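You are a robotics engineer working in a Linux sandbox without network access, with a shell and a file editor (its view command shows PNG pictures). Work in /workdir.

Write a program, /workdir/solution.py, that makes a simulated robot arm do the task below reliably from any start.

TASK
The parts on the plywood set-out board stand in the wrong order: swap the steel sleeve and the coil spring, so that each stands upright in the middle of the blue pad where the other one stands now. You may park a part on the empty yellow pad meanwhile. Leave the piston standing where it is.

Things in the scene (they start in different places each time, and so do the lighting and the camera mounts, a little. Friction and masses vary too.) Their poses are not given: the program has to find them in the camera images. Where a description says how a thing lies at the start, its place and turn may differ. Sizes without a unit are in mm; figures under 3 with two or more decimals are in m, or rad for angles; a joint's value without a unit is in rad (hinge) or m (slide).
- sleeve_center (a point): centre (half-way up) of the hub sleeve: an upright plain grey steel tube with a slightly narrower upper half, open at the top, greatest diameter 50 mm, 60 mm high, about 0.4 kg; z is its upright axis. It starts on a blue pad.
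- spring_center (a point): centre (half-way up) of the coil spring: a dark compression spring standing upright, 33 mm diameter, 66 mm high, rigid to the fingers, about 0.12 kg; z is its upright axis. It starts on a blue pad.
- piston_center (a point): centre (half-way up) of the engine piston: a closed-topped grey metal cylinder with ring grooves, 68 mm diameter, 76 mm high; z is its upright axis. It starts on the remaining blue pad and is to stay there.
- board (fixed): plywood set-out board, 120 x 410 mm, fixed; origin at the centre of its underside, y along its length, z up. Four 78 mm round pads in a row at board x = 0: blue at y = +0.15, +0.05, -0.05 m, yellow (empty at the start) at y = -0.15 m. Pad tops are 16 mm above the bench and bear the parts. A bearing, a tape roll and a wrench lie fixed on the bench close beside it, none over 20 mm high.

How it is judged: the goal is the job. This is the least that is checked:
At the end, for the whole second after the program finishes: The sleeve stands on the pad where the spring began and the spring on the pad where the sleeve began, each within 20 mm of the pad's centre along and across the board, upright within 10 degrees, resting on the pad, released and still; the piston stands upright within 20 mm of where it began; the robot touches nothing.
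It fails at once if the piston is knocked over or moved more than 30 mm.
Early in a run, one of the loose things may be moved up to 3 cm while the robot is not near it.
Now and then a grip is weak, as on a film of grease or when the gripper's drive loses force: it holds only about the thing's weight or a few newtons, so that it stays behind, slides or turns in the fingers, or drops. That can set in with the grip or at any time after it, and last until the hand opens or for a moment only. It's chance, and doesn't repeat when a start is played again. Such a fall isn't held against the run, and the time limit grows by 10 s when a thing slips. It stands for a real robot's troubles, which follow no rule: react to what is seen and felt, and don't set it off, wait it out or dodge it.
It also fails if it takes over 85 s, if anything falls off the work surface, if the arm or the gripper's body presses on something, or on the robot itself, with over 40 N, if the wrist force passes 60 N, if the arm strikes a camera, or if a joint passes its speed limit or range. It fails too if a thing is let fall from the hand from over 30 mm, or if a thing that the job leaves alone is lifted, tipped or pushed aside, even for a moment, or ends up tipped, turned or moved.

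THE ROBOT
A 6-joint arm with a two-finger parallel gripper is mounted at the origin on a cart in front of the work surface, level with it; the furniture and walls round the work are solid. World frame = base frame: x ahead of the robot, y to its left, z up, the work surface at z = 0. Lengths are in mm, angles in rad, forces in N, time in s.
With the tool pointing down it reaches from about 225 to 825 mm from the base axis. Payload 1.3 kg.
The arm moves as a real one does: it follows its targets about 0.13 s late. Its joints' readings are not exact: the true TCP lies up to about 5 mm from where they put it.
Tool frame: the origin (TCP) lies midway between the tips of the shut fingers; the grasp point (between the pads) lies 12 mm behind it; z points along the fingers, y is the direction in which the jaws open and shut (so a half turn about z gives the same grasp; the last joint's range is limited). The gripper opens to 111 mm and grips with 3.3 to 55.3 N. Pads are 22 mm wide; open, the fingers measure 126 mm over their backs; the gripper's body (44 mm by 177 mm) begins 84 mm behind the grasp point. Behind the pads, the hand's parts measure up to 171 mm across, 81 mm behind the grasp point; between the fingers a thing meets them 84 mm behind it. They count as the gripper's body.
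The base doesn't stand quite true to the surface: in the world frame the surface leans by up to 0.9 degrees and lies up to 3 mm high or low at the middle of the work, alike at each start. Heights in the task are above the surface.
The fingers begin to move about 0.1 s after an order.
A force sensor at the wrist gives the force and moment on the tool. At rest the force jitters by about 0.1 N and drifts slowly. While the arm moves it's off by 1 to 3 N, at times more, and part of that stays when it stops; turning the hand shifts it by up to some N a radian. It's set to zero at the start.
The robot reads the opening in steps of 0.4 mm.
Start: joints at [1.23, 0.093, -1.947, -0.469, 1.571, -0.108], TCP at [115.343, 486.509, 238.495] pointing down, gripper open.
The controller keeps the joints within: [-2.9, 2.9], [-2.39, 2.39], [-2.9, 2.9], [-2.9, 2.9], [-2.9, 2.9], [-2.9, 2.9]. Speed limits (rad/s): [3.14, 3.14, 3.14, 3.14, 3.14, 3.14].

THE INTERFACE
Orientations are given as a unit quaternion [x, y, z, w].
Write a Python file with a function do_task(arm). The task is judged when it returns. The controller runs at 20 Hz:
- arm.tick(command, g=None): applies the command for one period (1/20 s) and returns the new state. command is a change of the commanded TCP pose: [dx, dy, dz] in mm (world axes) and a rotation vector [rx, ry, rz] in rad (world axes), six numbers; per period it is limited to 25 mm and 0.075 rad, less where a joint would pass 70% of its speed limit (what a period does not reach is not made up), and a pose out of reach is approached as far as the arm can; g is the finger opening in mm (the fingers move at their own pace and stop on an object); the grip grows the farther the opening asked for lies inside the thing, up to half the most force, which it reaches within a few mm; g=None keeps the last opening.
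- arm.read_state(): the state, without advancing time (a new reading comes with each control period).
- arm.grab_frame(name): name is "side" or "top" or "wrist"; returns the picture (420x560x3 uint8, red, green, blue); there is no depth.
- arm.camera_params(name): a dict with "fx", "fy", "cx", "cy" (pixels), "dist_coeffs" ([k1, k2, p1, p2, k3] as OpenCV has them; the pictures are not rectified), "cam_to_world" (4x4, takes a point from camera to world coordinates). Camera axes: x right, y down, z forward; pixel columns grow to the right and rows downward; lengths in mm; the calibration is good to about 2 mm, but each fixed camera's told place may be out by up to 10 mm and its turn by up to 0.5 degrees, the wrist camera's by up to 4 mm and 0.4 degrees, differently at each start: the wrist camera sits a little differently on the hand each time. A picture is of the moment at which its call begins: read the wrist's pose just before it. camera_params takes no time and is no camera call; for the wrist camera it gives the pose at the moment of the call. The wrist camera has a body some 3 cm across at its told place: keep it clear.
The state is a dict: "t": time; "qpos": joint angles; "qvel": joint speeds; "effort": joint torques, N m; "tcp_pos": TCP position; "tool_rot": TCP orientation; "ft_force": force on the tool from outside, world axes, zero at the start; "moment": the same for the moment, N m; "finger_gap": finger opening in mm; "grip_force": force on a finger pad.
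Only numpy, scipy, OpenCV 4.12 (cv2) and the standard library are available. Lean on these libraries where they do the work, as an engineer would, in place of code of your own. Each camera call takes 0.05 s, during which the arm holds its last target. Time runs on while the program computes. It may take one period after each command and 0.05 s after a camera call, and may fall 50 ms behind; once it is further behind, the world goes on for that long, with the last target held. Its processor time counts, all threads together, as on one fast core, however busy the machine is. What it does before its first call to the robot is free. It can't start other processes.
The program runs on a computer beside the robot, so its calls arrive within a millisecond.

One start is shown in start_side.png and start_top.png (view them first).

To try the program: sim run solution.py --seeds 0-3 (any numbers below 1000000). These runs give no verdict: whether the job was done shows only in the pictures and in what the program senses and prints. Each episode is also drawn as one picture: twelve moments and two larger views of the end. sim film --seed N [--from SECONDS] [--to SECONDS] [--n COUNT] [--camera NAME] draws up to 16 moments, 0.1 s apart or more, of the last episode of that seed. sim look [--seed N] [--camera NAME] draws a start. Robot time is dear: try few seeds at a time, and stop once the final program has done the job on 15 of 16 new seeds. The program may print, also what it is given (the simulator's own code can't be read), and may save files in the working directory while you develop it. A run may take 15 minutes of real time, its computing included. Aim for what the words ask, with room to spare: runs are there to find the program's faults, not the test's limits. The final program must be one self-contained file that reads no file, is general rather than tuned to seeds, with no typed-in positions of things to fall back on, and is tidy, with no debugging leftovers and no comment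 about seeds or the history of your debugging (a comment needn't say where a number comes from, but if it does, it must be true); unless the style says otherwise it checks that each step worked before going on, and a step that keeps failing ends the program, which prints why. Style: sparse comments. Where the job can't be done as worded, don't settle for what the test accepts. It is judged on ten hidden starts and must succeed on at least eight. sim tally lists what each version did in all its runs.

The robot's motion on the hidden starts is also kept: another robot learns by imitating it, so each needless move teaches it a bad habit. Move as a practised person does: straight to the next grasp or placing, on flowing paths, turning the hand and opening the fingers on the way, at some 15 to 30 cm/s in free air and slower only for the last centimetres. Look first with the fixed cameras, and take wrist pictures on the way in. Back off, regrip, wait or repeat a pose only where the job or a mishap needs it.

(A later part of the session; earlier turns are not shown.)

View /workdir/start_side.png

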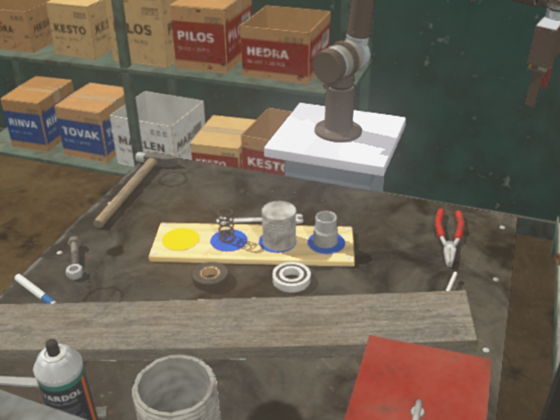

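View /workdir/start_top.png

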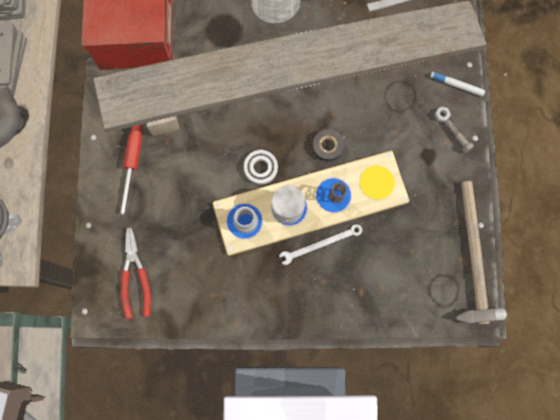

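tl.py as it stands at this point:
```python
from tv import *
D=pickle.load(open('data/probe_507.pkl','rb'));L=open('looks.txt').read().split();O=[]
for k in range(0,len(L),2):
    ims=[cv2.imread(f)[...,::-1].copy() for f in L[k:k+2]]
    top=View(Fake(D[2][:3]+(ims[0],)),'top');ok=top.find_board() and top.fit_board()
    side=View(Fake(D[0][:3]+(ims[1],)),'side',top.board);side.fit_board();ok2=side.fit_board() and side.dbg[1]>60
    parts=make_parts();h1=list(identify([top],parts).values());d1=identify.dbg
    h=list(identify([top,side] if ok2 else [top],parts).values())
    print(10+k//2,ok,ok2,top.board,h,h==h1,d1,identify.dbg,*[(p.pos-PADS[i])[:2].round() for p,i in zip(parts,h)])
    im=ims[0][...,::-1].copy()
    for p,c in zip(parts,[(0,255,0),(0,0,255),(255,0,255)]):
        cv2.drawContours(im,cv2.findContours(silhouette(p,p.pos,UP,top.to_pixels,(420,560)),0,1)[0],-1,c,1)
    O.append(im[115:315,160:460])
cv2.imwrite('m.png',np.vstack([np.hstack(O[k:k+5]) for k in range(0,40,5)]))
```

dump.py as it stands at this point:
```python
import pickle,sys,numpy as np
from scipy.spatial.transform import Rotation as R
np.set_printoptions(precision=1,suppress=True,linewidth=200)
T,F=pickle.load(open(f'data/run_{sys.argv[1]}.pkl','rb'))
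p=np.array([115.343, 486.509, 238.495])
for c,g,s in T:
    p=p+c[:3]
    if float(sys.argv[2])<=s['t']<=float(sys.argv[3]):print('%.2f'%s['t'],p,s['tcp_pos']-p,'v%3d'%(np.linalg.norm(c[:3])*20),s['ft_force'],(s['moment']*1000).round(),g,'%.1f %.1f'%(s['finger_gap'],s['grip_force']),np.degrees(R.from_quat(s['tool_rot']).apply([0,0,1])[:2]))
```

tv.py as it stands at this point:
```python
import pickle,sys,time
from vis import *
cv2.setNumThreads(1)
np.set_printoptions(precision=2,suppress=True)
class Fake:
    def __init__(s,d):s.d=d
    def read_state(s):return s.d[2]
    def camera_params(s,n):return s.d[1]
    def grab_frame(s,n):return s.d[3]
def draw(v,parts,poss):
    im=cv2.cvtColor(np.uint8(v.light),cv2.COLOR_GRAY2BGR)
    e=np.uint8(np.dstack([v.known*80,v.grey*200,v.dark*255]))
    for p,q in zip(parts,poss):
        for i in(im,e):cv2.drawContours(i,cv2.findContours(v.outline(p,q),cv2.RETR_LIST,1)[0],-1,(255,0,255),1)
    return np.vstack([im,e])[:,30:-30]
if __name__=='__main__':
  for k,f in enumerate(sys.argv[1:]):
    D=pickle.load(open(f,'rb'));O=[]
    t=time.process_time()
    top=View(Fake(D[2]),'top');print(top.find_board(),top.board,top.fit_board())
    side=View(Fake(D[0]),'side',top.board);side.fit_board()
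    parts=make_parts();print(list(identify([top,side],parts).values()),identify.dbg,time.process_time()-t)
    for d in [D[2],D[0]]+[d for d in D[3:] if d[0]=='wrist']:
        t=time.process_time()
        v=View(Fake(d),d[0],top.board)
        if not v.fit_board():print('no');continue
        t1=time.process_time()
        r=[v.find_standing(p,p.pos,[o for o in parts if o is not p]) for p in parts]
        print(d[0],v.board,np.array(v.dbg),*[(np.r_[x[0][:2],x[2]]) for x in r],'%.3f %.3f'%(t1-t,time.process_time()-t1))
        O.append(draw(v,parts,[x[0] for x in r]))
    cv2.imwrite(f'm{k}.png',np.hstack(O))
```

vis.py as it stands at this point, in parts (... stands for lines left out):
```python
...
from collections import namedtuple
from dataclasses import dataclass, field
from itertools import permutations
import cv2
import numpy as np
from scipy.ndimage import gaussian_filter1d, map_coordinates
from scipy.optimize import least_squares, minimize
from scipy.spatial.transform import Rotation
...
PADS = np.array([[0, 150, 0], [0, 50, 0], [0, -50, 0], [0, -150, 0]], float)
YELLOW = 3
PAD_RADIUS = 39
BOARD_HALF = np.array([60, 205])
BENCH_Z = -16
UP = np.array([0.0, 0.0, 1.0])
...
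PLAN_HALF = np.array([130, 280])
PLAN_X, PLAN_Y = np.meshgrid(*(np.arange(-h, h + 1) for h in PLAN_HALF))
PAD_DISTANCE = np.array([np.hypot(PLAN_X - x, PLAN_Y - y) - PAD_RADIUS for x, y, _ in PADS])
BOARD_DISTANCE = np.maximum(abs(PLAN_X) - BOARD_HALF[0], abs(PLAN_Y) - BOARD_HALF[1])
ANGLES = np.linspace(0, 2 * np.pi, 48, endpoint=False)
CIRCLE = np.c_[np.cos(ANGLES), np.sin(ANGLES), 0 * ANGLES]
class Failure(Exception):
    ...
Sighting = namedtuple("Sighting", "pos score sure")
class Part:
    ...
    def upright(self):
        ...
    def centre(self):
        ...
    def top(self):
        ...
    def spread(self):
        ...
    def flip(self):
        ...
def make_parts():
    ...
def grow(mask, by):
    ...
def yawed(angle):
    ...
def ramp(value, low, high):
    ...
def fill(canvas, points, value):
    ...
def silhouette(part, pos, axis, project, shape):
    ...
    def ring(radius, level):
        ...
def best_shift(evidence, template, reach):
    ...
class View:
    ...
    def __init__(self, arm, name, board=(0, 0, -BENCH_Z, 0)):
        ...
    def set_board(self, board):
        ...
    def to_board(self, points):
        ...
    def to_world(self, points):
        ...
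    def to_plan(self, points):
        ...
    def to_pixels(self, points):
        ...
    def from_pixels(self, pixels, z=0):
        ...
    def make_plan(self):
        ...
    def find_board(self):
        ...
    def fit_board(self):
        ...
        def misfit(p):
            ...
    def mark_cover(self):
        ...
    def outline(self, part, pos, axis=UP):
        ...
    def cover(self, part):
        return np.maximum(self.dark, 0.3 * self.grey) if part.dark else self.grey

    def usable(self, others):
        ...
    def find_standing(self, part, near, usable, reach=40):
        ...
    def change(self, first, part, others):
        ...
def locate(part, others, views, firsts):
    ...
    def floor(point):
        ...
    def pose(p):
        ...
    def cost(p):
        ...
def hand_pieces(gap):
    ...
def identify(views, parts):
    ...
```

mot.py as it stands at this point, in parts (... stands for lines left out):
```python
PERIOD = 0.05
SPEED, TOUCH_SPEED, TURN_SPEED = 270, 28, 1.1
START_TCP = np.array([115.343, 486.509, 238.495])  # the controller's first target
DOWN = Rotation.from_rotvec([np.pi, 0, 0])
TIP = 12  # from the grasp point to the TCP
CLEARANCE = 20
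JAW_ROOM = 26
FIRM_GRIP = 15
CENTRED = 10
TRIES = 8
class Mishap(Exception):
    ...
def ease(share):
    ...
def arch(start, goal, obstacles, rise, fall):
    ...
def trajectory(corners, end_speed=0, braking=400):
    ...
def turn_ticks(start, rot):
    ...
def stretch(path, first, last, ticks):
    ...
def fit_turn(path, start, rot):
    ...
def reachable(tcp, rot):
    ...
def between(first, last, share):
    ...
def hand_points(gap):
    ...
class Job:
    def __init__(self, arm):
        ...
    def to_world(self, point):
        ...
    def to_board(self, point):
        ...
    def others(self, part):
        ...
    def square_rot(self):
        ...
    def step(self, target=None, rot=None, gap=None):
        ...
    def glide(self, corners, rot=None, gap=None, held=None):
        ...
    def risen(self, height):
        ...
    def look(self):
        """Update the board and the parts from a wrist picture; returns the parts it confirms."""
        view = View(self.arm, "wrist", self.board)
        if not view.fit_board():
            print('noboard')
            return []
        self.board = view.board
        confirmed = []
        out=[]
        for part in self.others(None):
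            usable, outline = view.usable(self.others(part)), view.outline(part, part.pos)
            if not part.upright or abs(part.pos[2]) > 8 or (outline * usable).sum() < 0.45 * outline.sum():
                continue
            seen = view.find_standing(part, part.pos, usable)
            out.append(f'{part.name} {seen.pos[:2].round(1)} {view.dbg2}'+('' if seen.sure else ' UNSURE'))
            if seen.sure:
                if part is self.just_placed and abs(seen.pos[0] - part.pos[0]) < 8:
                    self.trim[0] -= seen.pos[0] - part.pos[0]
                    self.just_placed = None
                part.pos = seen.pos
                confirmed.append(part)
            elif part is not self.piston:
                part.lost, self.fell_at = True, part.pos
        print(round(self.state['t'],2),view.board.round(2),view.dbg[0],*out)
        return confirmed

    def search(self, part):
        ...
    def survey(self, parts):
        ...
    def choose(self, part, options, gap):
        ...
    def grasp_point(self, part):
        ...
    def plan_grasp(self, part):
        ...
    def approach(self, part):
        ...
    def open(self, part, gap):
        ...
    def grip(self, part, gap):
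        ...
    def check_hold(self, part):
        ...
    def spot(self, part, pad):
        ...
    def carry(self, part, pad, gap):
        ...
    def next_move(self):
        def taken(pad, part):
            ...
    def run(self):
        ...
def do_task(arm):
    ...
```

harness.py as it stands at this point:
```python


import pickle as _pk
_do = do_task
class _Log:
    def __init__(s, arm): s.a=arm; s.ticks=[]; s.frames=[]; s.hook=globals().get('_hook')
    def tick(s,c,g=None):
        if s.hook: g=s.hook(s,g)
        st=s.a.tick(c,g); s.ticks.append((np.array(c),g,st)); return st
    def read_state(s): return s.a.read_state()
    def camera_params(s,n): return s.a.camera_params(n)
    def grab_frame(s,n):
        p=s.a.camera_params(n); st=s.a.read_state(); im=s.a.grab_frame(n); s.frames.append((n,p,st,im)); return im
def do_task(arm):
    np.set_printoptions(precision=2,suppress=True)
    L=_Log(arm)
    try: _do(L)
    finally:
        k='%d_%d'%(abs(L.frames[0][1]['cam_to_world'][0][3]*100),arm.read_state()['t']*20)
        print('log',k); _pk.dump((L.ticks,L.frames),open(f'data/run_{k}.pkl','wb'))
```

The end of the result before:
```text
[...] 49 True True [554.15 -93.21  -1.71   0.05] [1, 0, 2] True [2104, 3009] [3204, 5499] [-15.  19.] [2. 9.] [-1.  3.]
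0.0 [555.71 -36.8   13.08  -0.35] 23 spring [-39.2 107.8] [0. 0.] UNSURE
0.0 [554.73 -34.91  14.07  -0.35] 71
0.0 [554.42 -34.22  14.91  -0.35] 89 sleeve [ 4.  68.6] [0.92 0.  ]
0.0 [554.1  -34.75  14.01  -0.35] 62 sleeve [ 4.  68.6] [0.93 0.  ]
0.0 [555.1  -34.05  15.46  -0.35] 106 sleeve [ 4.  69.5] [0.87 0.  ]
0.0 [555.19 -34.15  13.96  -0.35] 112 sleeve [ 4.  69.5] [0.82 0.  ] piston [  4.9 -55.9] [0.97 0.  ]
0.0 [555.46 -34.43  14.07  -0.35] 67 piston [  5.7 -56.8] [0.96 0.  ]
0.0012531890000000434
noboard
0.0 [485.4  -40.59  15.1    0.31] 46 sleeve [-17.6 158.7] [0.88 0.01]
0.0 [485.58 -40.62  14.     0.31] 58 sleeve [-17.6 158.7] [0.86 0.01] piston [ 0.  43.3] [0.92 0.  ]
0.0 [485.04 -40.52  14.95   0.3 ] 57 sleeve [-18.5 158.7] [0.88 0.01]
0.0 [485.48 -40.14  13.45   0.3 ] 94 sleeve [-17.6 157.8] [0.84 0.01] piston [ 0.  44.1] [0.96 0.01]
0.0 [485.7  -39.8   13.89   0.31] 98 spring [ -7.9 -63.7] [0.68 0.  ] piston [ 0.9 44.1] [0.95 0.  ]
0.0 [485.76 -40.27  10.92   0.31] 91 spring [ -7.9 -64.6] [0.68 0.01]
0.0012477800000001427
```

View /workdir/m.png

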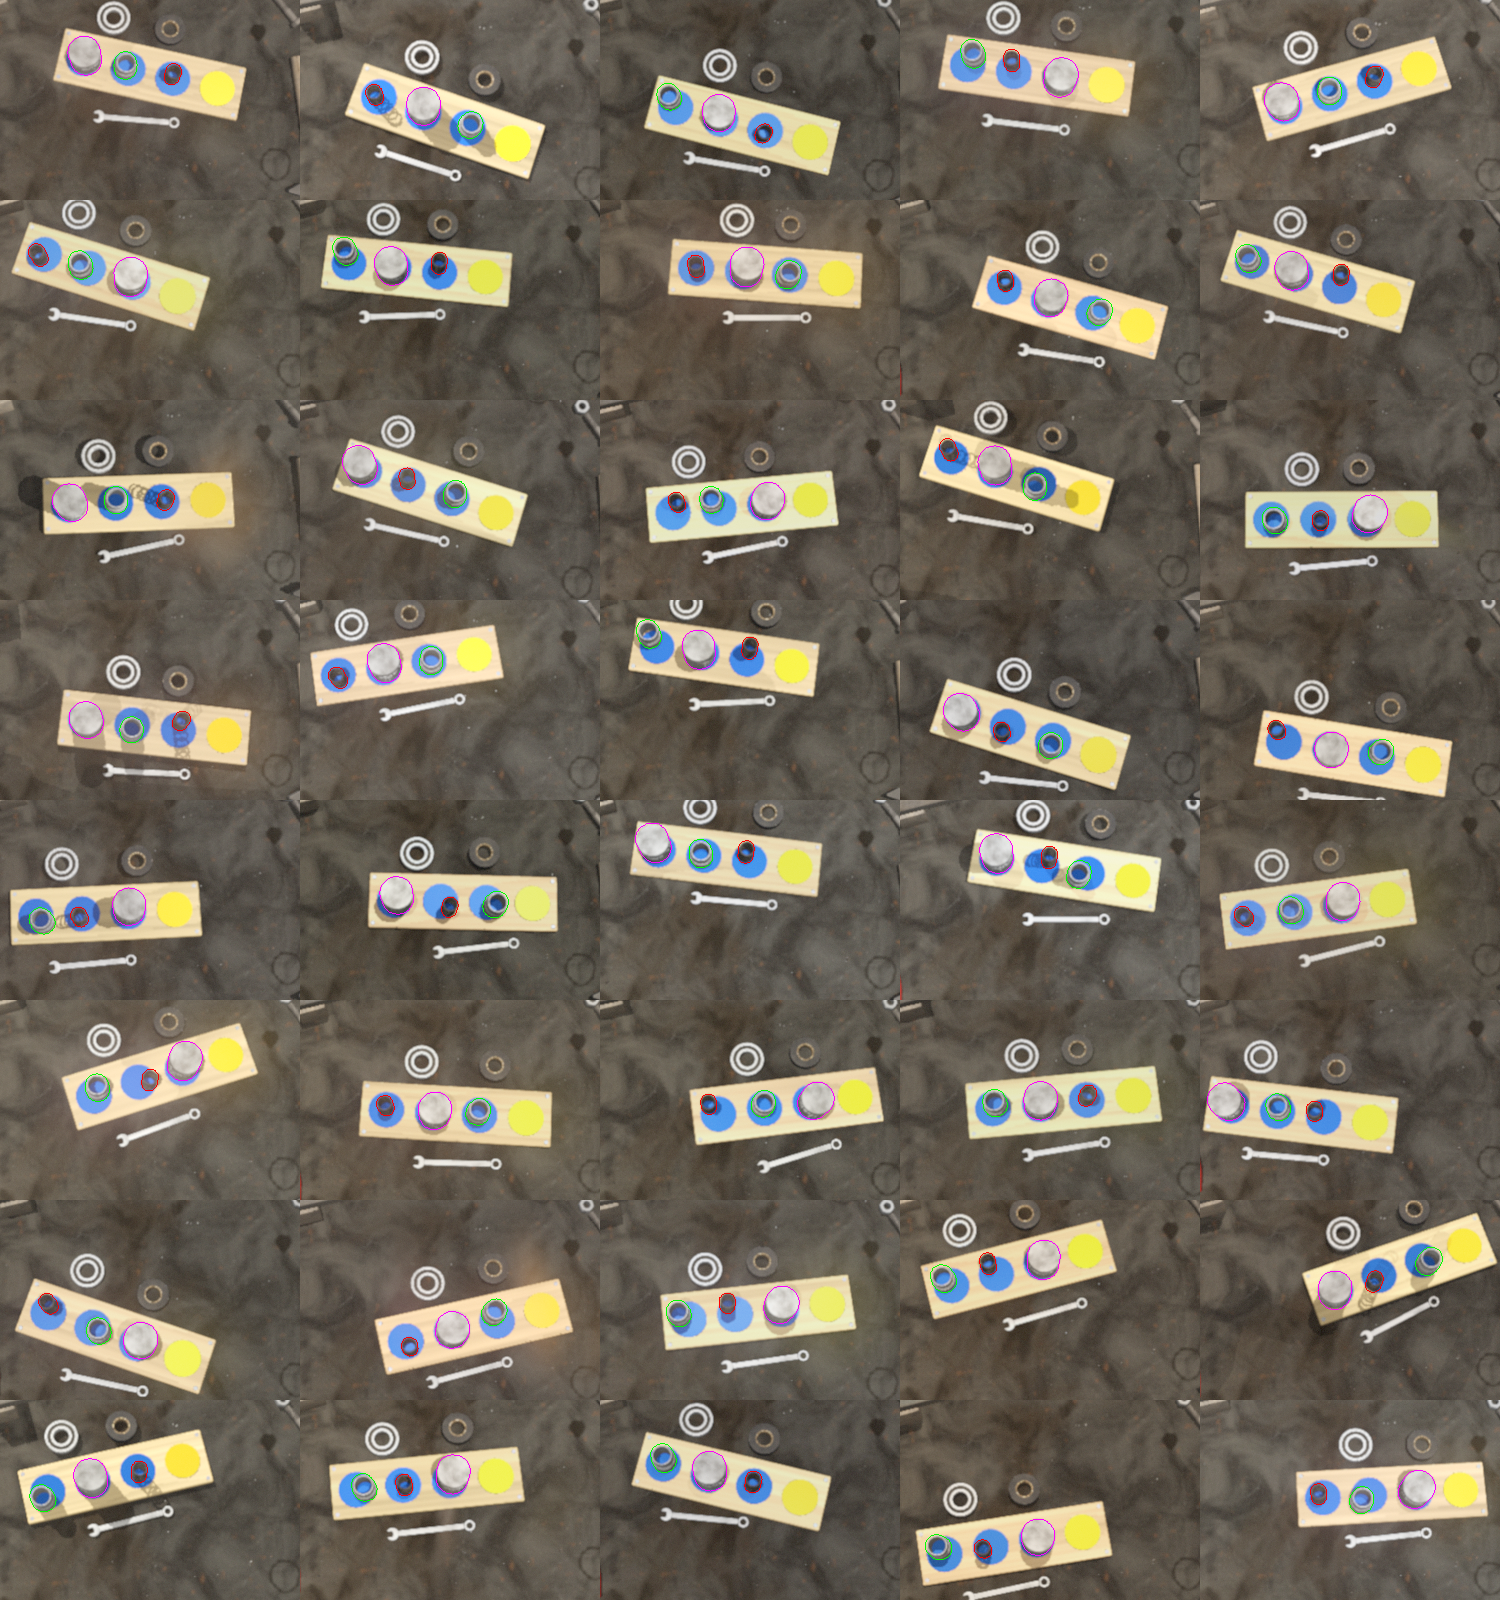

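```bash
cd /workdir; python3 - <<'E'
s=open('vis.py').read()
s=s.replace("0.3 * self.grey","0.6 * self.grey")
open('vis.py','w').write(s)
s=open('mot.py').read()
s=s.replace("elif part is not self.piston:","elif part is not self.piston and np.hypot(*(view.to_board(view.state[\"tcp_pos\"]) - part.pos)[:2]) < 50:")
open('mot.py','w').write(s)
E
python3 tl.py | grep -c "\] True"
cat > hook.py <<'E'

_H={}
def _hook(s,g):
    if not s.ticks:
        rng=np.random.default_rng(int(s.frames[0][1]['cam_to_world'][0][3]*100)+SALT)
        _H.update(n=0,held=0,left=0,last=None,which=rng.integers(1,4),delay=rng.integers(*DELAY))
    st=s.a.read_state()
    if g is not None:_H['last']=g
    if st['grip_force']>15:
        _H['n']+=_H['held']==0; _H['held']+=1
        if _H['n']==_H['which'] and _H['held']==_H['delay']:
            _H['left']=7;_H['g']=st['finger_gap']+3;print('INJECT',st['t'],_H['n'],_H['delay'])
    else:_H['held']=0
    if _H['left']:
        _H['left']-=1
        return _H['g'] if _H['left'] else _H['last']
    return g
E
(cat vis.py mot.py hook.py harness.py; echo "SALT=0;DELAY=(8,20)") > dev.py; for s in 15 25 33 44; do sim run dev.py --seeds $s; done
```

```text
40
seed 15: ran (17.05 s, 0.05 s of it while the program computed)
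  peaks (forces smoothed over 0.04 s; joint_speed as a share of its limit): {'wrist_N': 6.27, 'joint_speed': 0.22}
  printed:
    2.3 [580.63  67.53  15.07  -0.32] 21 spring [-13.4 152.2] [0.41 0.01]
    2.55 [577.81  70.87  17.92  -0.33] 44 spring [-10.8 152.2] [0.68 0.  ]
    grip spring 3.5 32.7 27.6
    touch 6.2 32.7 [ 1.9  1.1 -4.4]
    6.8 [577.77  71.24  18.63  -0.33] 47 spring [   1.7 -145.7] [0.63 0.  ] piston [  1.  -45.3] [0.98 0.  ]
    7.5 [577.46  75.5   19.6   -0.33] 51 sleeve [-4.8 62.7] [0.71 0.01] piston [  1.8 -43.6] [0.96 0.  ]
    7.75 [576.42  73.77  16.65  -0.33] 72 sleeve [-4.8 62.7] [0.86 0.  ] piston [  1.  -46.1] [0.98 0.  ]
    grip sleeve 8.65 46.5 27.3
    INJECT 9.55 2 19
    touch 9.75 48.9 [-0.9 -0.4 11.6]
    10.4 [575.42  72.19  21.57  -0.33] 57 sleeve [ -0.4 150.2] [0.89 0.01]
    11.4 [575.44  68.5   18.43  -0.33] 71 spring [  -0.1 -165.1] [0.32 0.06] UNSURE piston [  1.8 -43.5] [0.95 0.  ]
    11.7 [576.33  69.48  16.87  -0.33] 49 spring [   1.7 -147.5] [0.34 0.  ] piston [  1.8 -46.1] [0.96 0.02]
    grip spring 12.6 32.7 27.6
    touch 14.75 32.7 [ 1.7 -0.2  2.9]
    15.7 [576.14  72.18  20.31  -0.33] 77 sleeve [ -1.3 150.2] [0.88 0.  ] spring [ 4.2 50.9] [0.74 0.  ]
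    Done: the sleeve and the spring are swapped.
    log 29371_315
seed 15 drawn, picture: /workdir/pics/film_6_15.png
1 run
seed 25: ran (19.35 s)
  peaks (forces smoothed over 0.04 s; joint_speed as a share of its limit): {'wrist_N': 6.42, 'joint_speed': 0.33}
  printed:
    noboard
    2.6 [457.25 -47.93  12.41  -0.1 ] 39 sleeve [-11.9  51.9] [0.94 0.02] piston [ -5.  147.1] [0.99 0.  ]
    Trying again: a part is not where it was.
       at 2.6
    2.7 [457.22 -47.68  12.55  -0.1 ] 38 sleeve [-11.9  51. ] [0.93 0.01] piston [ -5.  147.1] [0.99 0.  ]
    3.0 [457.06 -47.47  12.62  -0.1 ] 42 sleeve [-12.8  51.9] [0.91 0.03] piston [ -5.  147.1] [0.99 0.  ]
    grip sleeve 4.1 47.2 27.4
    touch 6.25 47.2 [ 1.8  3.3 -3.1]
    6.9 [457.52 -46.77  12.89  -0.1 ] 68 sleeve [   1.5 -150. ] [0.89 0.  ] spring [ 14.8 -51. ] [0.73 0.  ]
    7.15 [457.35 -46.26  12.79  -0.1 ] 79 sleeve [   1.5 -150. ] [0.9 0. ] spring [ 14.8 -51.8] [0.69 0.  ]
    7.4 [457.16 -46.67  12.72  -0.1 ] 97 sleeve [   1.5 -150.9] [0.94 0.  ] spring [ 15.6 -51. ] [0.75 0.  ]
    grip spring 8.35 32.7 27.7
    INJECT 8.85 2 11
    Trying again: the spring slipped from the fingers.
       at 9.4
    quick spring Sighting(pos=array([ 4.04, 16.89,  0.  ]), score=760.0079956054688, sure=np.True_) [0.61 0.  ]
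    11.15 [457.26 -46.32  12.59  -0.1 ] 113 sleeve [   1.5 -150.9] [0.94 0.  ] spring [ 4.  17.8] [0.67 0.  ]
    11.4 [457.64 -46.76  13.07  -0.1 ] 89 sleeve [   1.5 -150. ] [0.9 0. ]
    grip sleeve 12.3 45.8 27.4
    touch 13.7 45.8 [ 0.6 -0.3  1.6]
    14.35 [457.26 -46.61  12.99  -0.1 ] 100 sleeve [  2.1 -49.8] [0.89 0.01] spring [ 4.  17.8] [0.69 0.  ]
    14.45 [457.22 -46.54  12.82  -0.1 ] 105 sleeve [  2.9 -49.8] [0.9  0.02] spring [ 4.  17.8] [0.69 0.  ]
    14.8 [457.05 -46.66  12.82  -0.1 ] 89 sleeve [  2.  -49.8] [0.91 0.01] spring [ 4.  17.8] [0.74 0.  ]
    grip spring 15.75 32.7 27.7
    touch 17.05 32.7 [1.2 1.  0.5]
    18.0 [457.   -47.26  13.02  -0.1 ] 67 sleeve [  2.  -51.6] [0.99 0.  ] spring [ 2.5 51.9] [0.66 0.  ] piston [ -5.  146.2] [0.99 0.04]
    Done: the sleeve and the spring are swapped.
    log 29225_361
seed 25 drawn, picture: /workdir/pics/film_7_25.png
1 run
seed 33: ran (15.7 s)
  peaks (forces smoothed over 0.04 s; joint_speed as a share of its limit): {'wrist_N': 6.69, 'joint_speed': 0.2}
  printed:
    2.8 [617.28 -37.72  13.21  -0.19] 44 piston [  1.1 147.2] [0.98 0.03]
    3.05 [617.07 -37.96   9.52  -0.19] 42 sleeve [-13.5 -32.3] [0.9  0.01] spring [12.7 35.5] [0.85 0.01] piston [  1.1 148.9] [0.99 0.02]
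    grip spring 4.0 32.7 27.7
    touch 6.25 32.7 [ 1.2 -1.5 -2.8]
    6.85 [618.44 -36.74  12.62  -0.19] 69 sleeve [-13.5 -29.7] [0.95 0.  ] spring [   3.2 -150.2] [0.72 0.  ]
    7.2 [618.64 -34.67  12.85  -0.19] 97 sleeve [-13.5 -30.6] [0.76 0.  ] spring [   2.4 -151.1] [0.57 0.  ]
    7.45 [617.72 -35.65  11.6   -0.19] 113 sleeve [-13.5 -30.6] [0.86 0.01] spring [   2.4 -152. ] [0.67 0.05]
    grip sleeve 8.35 46.8 27.4
    touch 9.8 46.8 [ 3.4 -0.1  1.5]
    10.4 [616.18 -36.92  13.49  -0.19] 54 sleeve [ 6.8 50.6] [0.91 0.03] piston [  1.1 148.1] [1.   0.02]
    11.05 [617.31 -37.7   12.44  -0.19] 116 sleeve [ 6.8 51.5] [0.9 0. ] spring [   3.2 -152. ] [0.58 0.  ]
    11.35 [618.16 -37.76  11.33  -0.19] 91 spring [   3.2 -150.2] [0.71 0.  ]
    grip spring 12.25 32.7 27.6
    INJECT 13.0 3 16
    touch 13.45 32.7 [ 1.  -0.5  8.5]
    14.35 [617.44 -36.42  12.28  -0.19] 104 sleeve [ 6.8 50.6] [0.86 0.  ] spring [  1.3 -47.8] [0.8 0. ]
    Done: the sleeve and the spring are swapped.
    log 31249_288
seed 33 drawn, picture: /workdir/pics/film_8_33.png
1 run
seed 44: ran (11.46 s, 0.46 s of it while the program computed)
  peaks (forces smoothed over 0.04 s; joint_speed as a share of its limit): {'wrist_N': 3.65, 'joint_speed': 0.31}
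  printed:
    2.8 [ 591.72 -123.73   20.83    0.3 ] 22 spring [-12.   69.4] [0.44 0.05] piston [ -5. 153.] [0.93 0.02]
    3.05 [ 593.81 -124.2    13.97    0.32] 27 spring [-14.6  68.5] [0.64 0.  ] piston [ -4.1 153.9] [0.93 0.  ]
    grip spring 4.0 32.7 27.6
    INJECT 4.35 1 8
    Trying again: the spring slipped from the fingers.
       at 4.9
    quick spring Sighting(pos=array([-76.23, -14.2 ,   0.  ]), score=-6.691531598335132e-05, sure=np.False_) [0. 0.]
    locate (array([-47.,  89.,  23.]), 19) (array([-48.,  91.,  31.]), 20) (array([-45.,  91.,  30.]), 24) (array([-60.,  92.,  15.,   5.,  -3.]), 29) (array([-61.,  97.,   5.,  -1., -14.]), 7) (array([-62.,  96.,   4.,  93.,  14.]), 7)
    Stopped: the spring is nowhere to be seen.
    log 31497_203
seed 44 drawn, picture: /workdir/pics/film_9_44.png
1 run
```

```bash
cd /workdir; cat > fr.py <<'E'
import pickle,sys,cv2,numpy as np
I=[]
for a in sys.argv[1:]:
    k,t0,t1=a.split(':')
    for n,p,s,im in pickle.load(open(f'data/run_{k}.pkl','rb'))[1]:
        if float(t0)<=s['t']<=float(t1):I.append(cv2.putText(im[...,::-1].copy(),'%s %.2f'%(k,s['t']),(5,20),0,.6,(0,255,255),2))
while len(I)%3:I.append(I[0]*0)
cv2.imwrite('m.png',np.vstack([np.hstack(I[k:k+3]) for k in range(0,len(I),3)]))
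E
python3 fr.py 31497_203:2:12 29225_361:2:2.65 29371_315:2:2.4 29371_315:11:12; sim film --seed 44 --camera wrist --from 4.3 --to 5.8 --n 16; python3 dump.py 29371_315 9.3 10; python3 dump.py 31249_288 12.9 13.7
```

View /workdir/m.png

```text
picture: /workdir/pics/part_1_44.png
9.30 [617.2 193.2  84.7] [-10.5 -31.5   0.5] v182 [ 1.1 -0.3 -2.3] [   7. -133.   -8.] None 46.5 27.1 [-0.4 -0.5]
9.35 [620.1 200.3  81.6] [-10.  -26.3   3.6] v164 [ 1.1  0.5 -3.1] [ 58. -34. -16.] None 46.5 27.1 [-0.3  0. ]
9.40 [622.5 206.2  78.1] [-10.2 -21.7   4.8] v145 [-0.1 -0.  -3.7] [-11. -79.  10.] None 46.5 27.0 [-0.4 -0.1]
9.45 [624.3 210.7  74. ] [-10.7 -16.    5.6] v127 [-1.1  1.  -4.8] [-13.   0.  12.] None 46.5 27.0 [-0.5 -0.1]
9.50 [625.6 213.8  69.7] [ -9.8 -11.1   6.5] v109 [-0.4  2.8 -4. ] [368.  17. -17.] None 46.5 27.0 [-0.6  0.2]
9.55 [626.2 215.4  65.5] [-7.5 -9.6  7.3] v 90 [-0.1 -0.2 -4.1] [-16. -20.  -3.] None 46.5 27.0 [-0.5 -0.1]
9.60 [626.4 215.9  61.9] [-5.5 -7.1  7.1] v 72 [-0.3 -0.6 -4.5] [-15. -64.  -7.] 49.464 46.5 27.0 [-0.5 -0.1]
9.65 [626.4 215.9  59.2] [-4.3 -4.   6. ] v 53 [-0.6  0.7 -4.1] [ 53. -27.   6.] 49.464 46.5 27.0 [-0.5 -0.1]
9.70 [626.4 215.9  57.4] [-3.  -2.2  4.9] v 36 [-0.5  0.2 -2. ] [ 5. 25. 21.] 49.464 48.2 0.0 [-0.4 -0.1]
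9.75 [626.4 215.9  56. ] [-0.9 -0.4  6. ] v 27 [-2.7  1.1  1.2] [243. 288.  -1.] 49.464 48.9 0.3 [-0.   0.2]
9.80 [626.4 215.9  62. ] [ 1.1 -1.  -0.8] v120 [ 0.9 -0.1 -0.2] [-15. -37.  18.] 49.464 49.3 0.0 [ 0.3 -0.1]
9.85 [626.4 215.9  62. ] [ 0.4 -1.4 -2.1] v  0 [-0.1 -0.1 -1.3] [-61.  54.   5.] 49.464 49.3 0.0 [ 0.1 -0.1]
9.90 [626.4 215.9  62. ] [ 1.2 -1.8 -1.1] v  0 [-0.3 -0.2 -0.7] [-44. 111.  12.] 76 49.3 0.2 [ 0.3 -0.3]
9.95 [626.4 215.9  62. ] [ 1.5 -0.3 -0.5] v  0 [0.4 0.2 0.1] [ -6. -24.  20.] 76 49.6 0.0 [0.2 0.1]
10.00 [626.4 215.9  62. ] [ 1.1 -0.6 -0.9] v  0 [ 0.   0.  -0.5] [-29.  30.   3.] 76 52.8 0.0 [ 0.1 -0. ]
12.90 [ 601.3 -112.5   76.3] [ -4.5 -28.6   2.7] v196 [ 0.4  0.2 -1.1] [-45. -12.   6.] None 32.7 27.6 [-0.2 -0.3]
12.95 [ 602.6 -104.2   73.5] [ -2.6 -21.7   5. ] v176 [ 0.8  0.7 -2.5] [-40.   3.   3.] None 32.7 27.6 [-0.1  0.1]
13.00 [603.7 -97.2  70.1] [ -1.4 -17.6   8.3] v156 [ 0.1  0.5 -2.3] [ 6. 39.  1.] None 32.7 27.6 [0.1 0.3]
13.05 [604.6 -91.7  66.2] [ -0.3 -16.4  12.5] v136 [-0.8 -0.8 -1.3] [-18.  47.   6.] 35.736000000000004 32.7 27.6 [0.4 0.1]
13.10 [605.2 -87.7  62. ] [  1.4 -13.2  15.6] v116 [-0.2 -0.9 -0.9] [-46. -33.  -2.] 35.736000000000004 32.7 27.6 [ 0.7 -0. ]
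13.15 [605.5 -85.6  57.6] [ 1.8 -8.2 16.1] v 97 [ 0.6  0.6 -0.1] [48. -0.  2.] 35.736000000000004 34.5 0.0 [0.7 0.1]
13.20 [605.7 -84.8  53.9] [ 2.3 -4.6 15.3] v 76 [2.8 0.1 0.9] [ -23. -445.    0.] 35.736000000000004 35.2 1.0 [0.7 0.1]
13.25 [605.7 -84.8  51. ] [ 2.1 -2.5 13.7] v 57 [-0.6 -0.3 -1.2] [-28.  67.   7.] 35.736000000000004 35.6 0.0 [ 0.5 -0. ]
13.30 [605.7 -84.8  49.1] [ 1.3 -1.  10.1] v 38 [ 0.2  0.1 -0.9] [-34. -70.   1.] 35.736000000000004 35.6 0.2 [0.3 0. ]
13.35 [605.7 -84.8  47.7] [ 0.7 -0.4  7.4] v 27 [-0.  -0.3 -0.4] [-36. -43. -11.] 19.0 35.6 0.2 [0.2 0. ]
13.40 [605.7 -84.8  46.3] [ 0.6 -0.3  6. ] v 27 [-0.  -0.3 -0.9] [-42. -33.  -4.] None 35.9 0.2 [0.1 0. ]
13.45 [605.7 -84.8  44.9] [ 1.  -0.5  5.7] v 28 [-5.7  1.2 12.3] [ 241. 1225.   -9.] None 32.7 28.2 [ 0.2 -0. ]
13.50 [605.7 -84.8  50.6] [ 2.1 -0.8  0.1] v113 [-1.2  0.1  6.4] [ 73. 487.   6.] 59.0 32.7 27.7 [ 0.4 -0.1]
13.55 [605.7 -84.8  50.6] [ 2.2 -0.9  0.1] v  0 [-0.4 -0.2  4.8] [ 15. 185.  -2.] 59.0 32.7 27.7 [ 0.5 -0.1]
13.60 [605.7 -84.8  50.6] [ 1.  -0.5 -1.4] v  0 [ 0.3 -0.5 -0.8] [-29. -10.  -1.] 59.0 36.3 0.0 [ 0.2 -0. ]
13.65 [605.7 -84.8  51.7] [-1.3 -0.  -4.6] v 21 [-1.  -0.2 -2.3] [-14.  81.  -6.] None 42.6 0.0 [-0.3  0.1]
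13.70 [605.7 -84.8  54.1] [-0.7 -0.1 -6.1] v 47 [ 0.2 -0.1 -0.7] [-28. -24. -18.] None 50.0 0.0 [-0.2  0.1]
```

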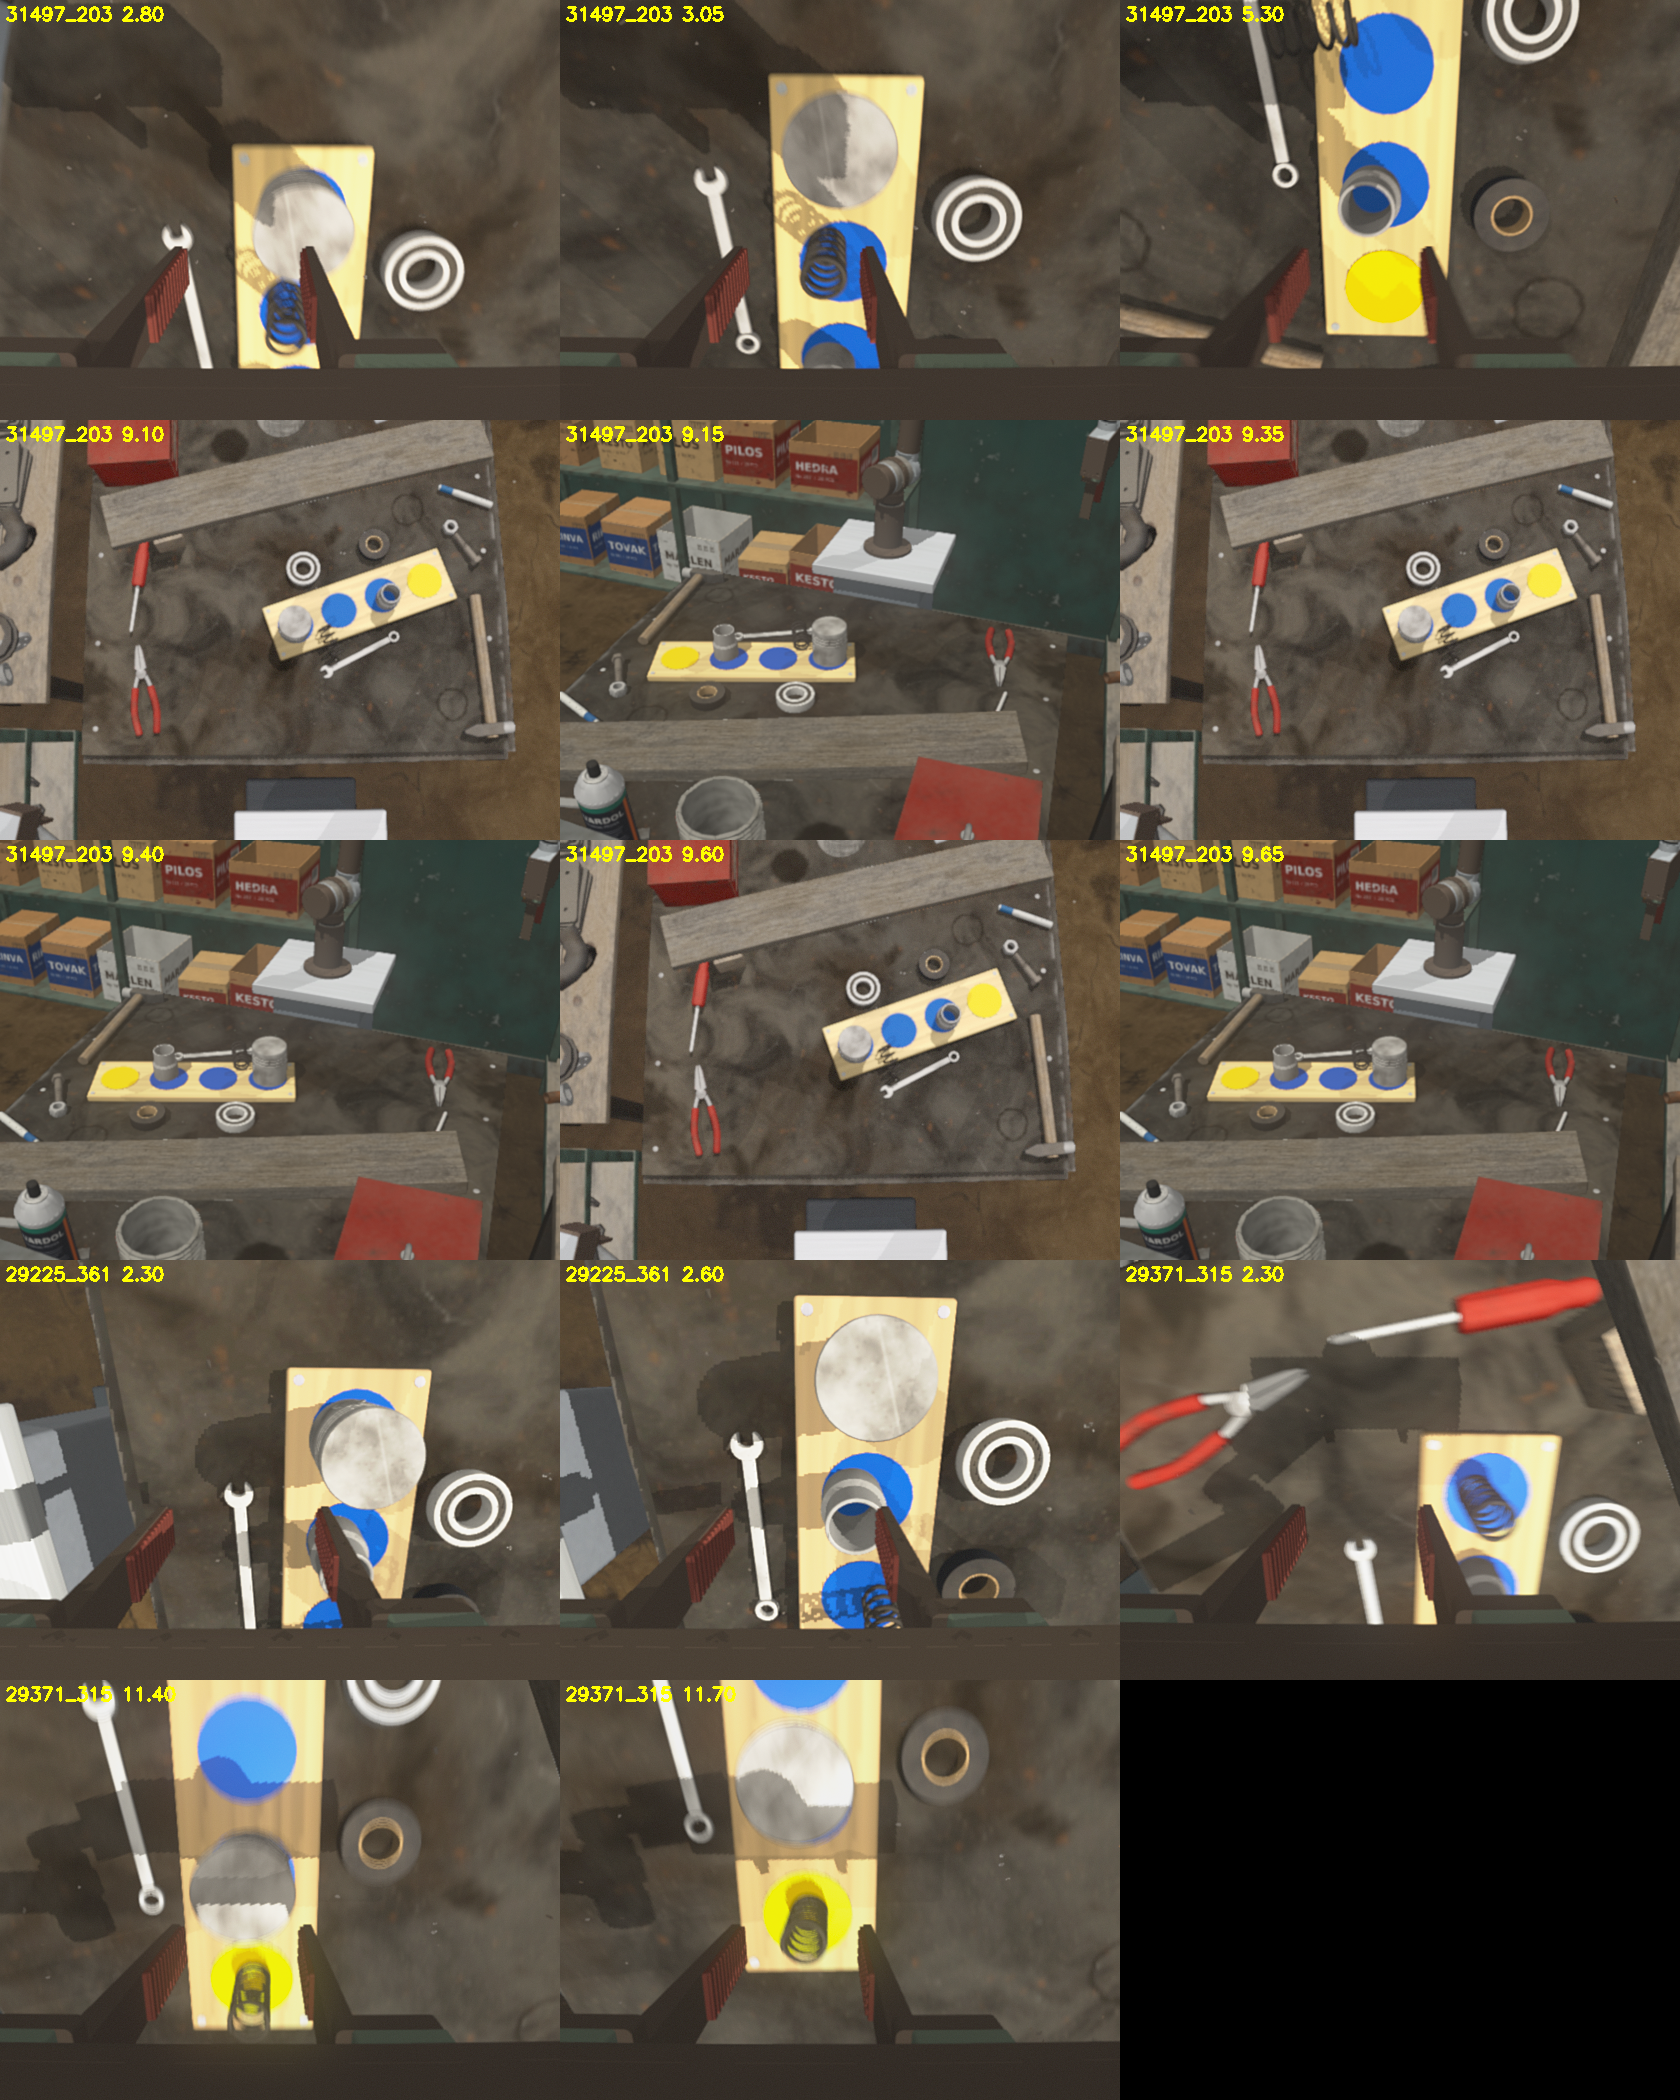

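View /workdir/pics/part_1_44.png

```bash
cd /workdir; cat > tloc.py <<'E'
import pickle,sys,glob,time
exec(open('vis.py').read()+open('mot.py').read())
from tv import Fake
np.set_printoptions(precision=2,suppress=True,linewidth=200)
rows=[]
for arg in sys.argv[1:]:
    k,name,t=arg.split(':')
    D=pickle.load(open(f'data/run_{k}.pkl','rb'))[1]
    class A(Fake):
        def camera_params(s,n):
            if n!='wrist':s.d=[d for d in D if d[0]==n][0]
            return s.d[1]
    a=A(D[0]);j=Job(a);part=getattr(j,name)
    views=[View(Fake([d for d in D if d[0]==f.name and d[2]['t']<float(t)][-1]),f.name,f.board) for f in j.firsts]
    for v in views:v.make_plan();v.mark_cover()
    o=j.spring if part is j.sleeve else j.sleeve
    o.pos=max((views[0].find_standing(o,p,views[0].usable([j.piston])) for p in PADS),key=lambda s:(s.sure,s.score)).pos
    t=time.process_time();r=locate(part,j.others(part),views,j.firsts);print(r,time.process_time()-t)
    O=[]
    for v,f in zip(views,j.firsts):
        e=v.change(f,part,j.others(part));im=v.image[...,::-1].copy()
        e=np.uint8(np.dstack([np.clip(-e*400,0,255),np.clip(e*400,0,255),np.clip(e*400,0,255)]))
        c=v.to_pixels(np.array([r[0] if r else [0,0,0.]]))[0].astype(int)
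        for i in(im,e):
            i=cv2.resize(i[c[1]-55:c[1]+55,c[0]-55:c[0]+55],None,fx=4,fy=4,interpolation=2)
            if r:cv2.drawContours(i,cv2.findContours(silhouette(part,*r,lambda p:(v.to_pixels(p)-c+55.4)*4,(440,440)),0,1)[0],-1,(255,0,255),1)
            O.append(i)
    rows.append(np.hstack(O))
cv2.imwrite('m.png',np.vstack(rows))
E
python3 tloc.py 31497_203:spring:20
```

View /workdir/m.png

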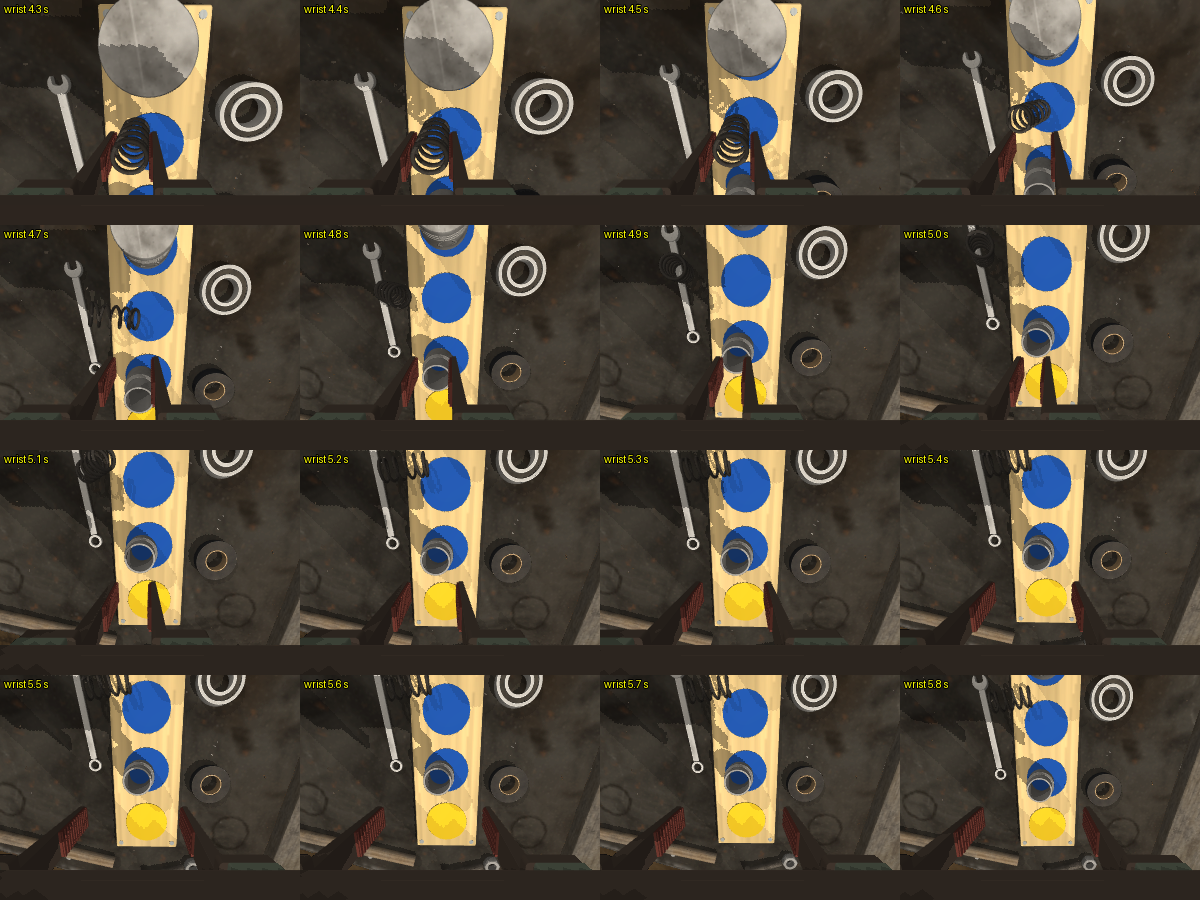

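```text
locate (array([-47.,  89.,  23.]), 19) (array([-48.,  91.,  31.]), 20) (array([-45.,  91.,  30.]), 24) (array([-60.,  92.,  15.,   5.,  -3.]), 29) (array([-61.,  97.,   5.,  -1., -14.]), 7) (array([-62.,  96.,   4.,  93.,  14.]), 7)
None 1.3686520229999999
```

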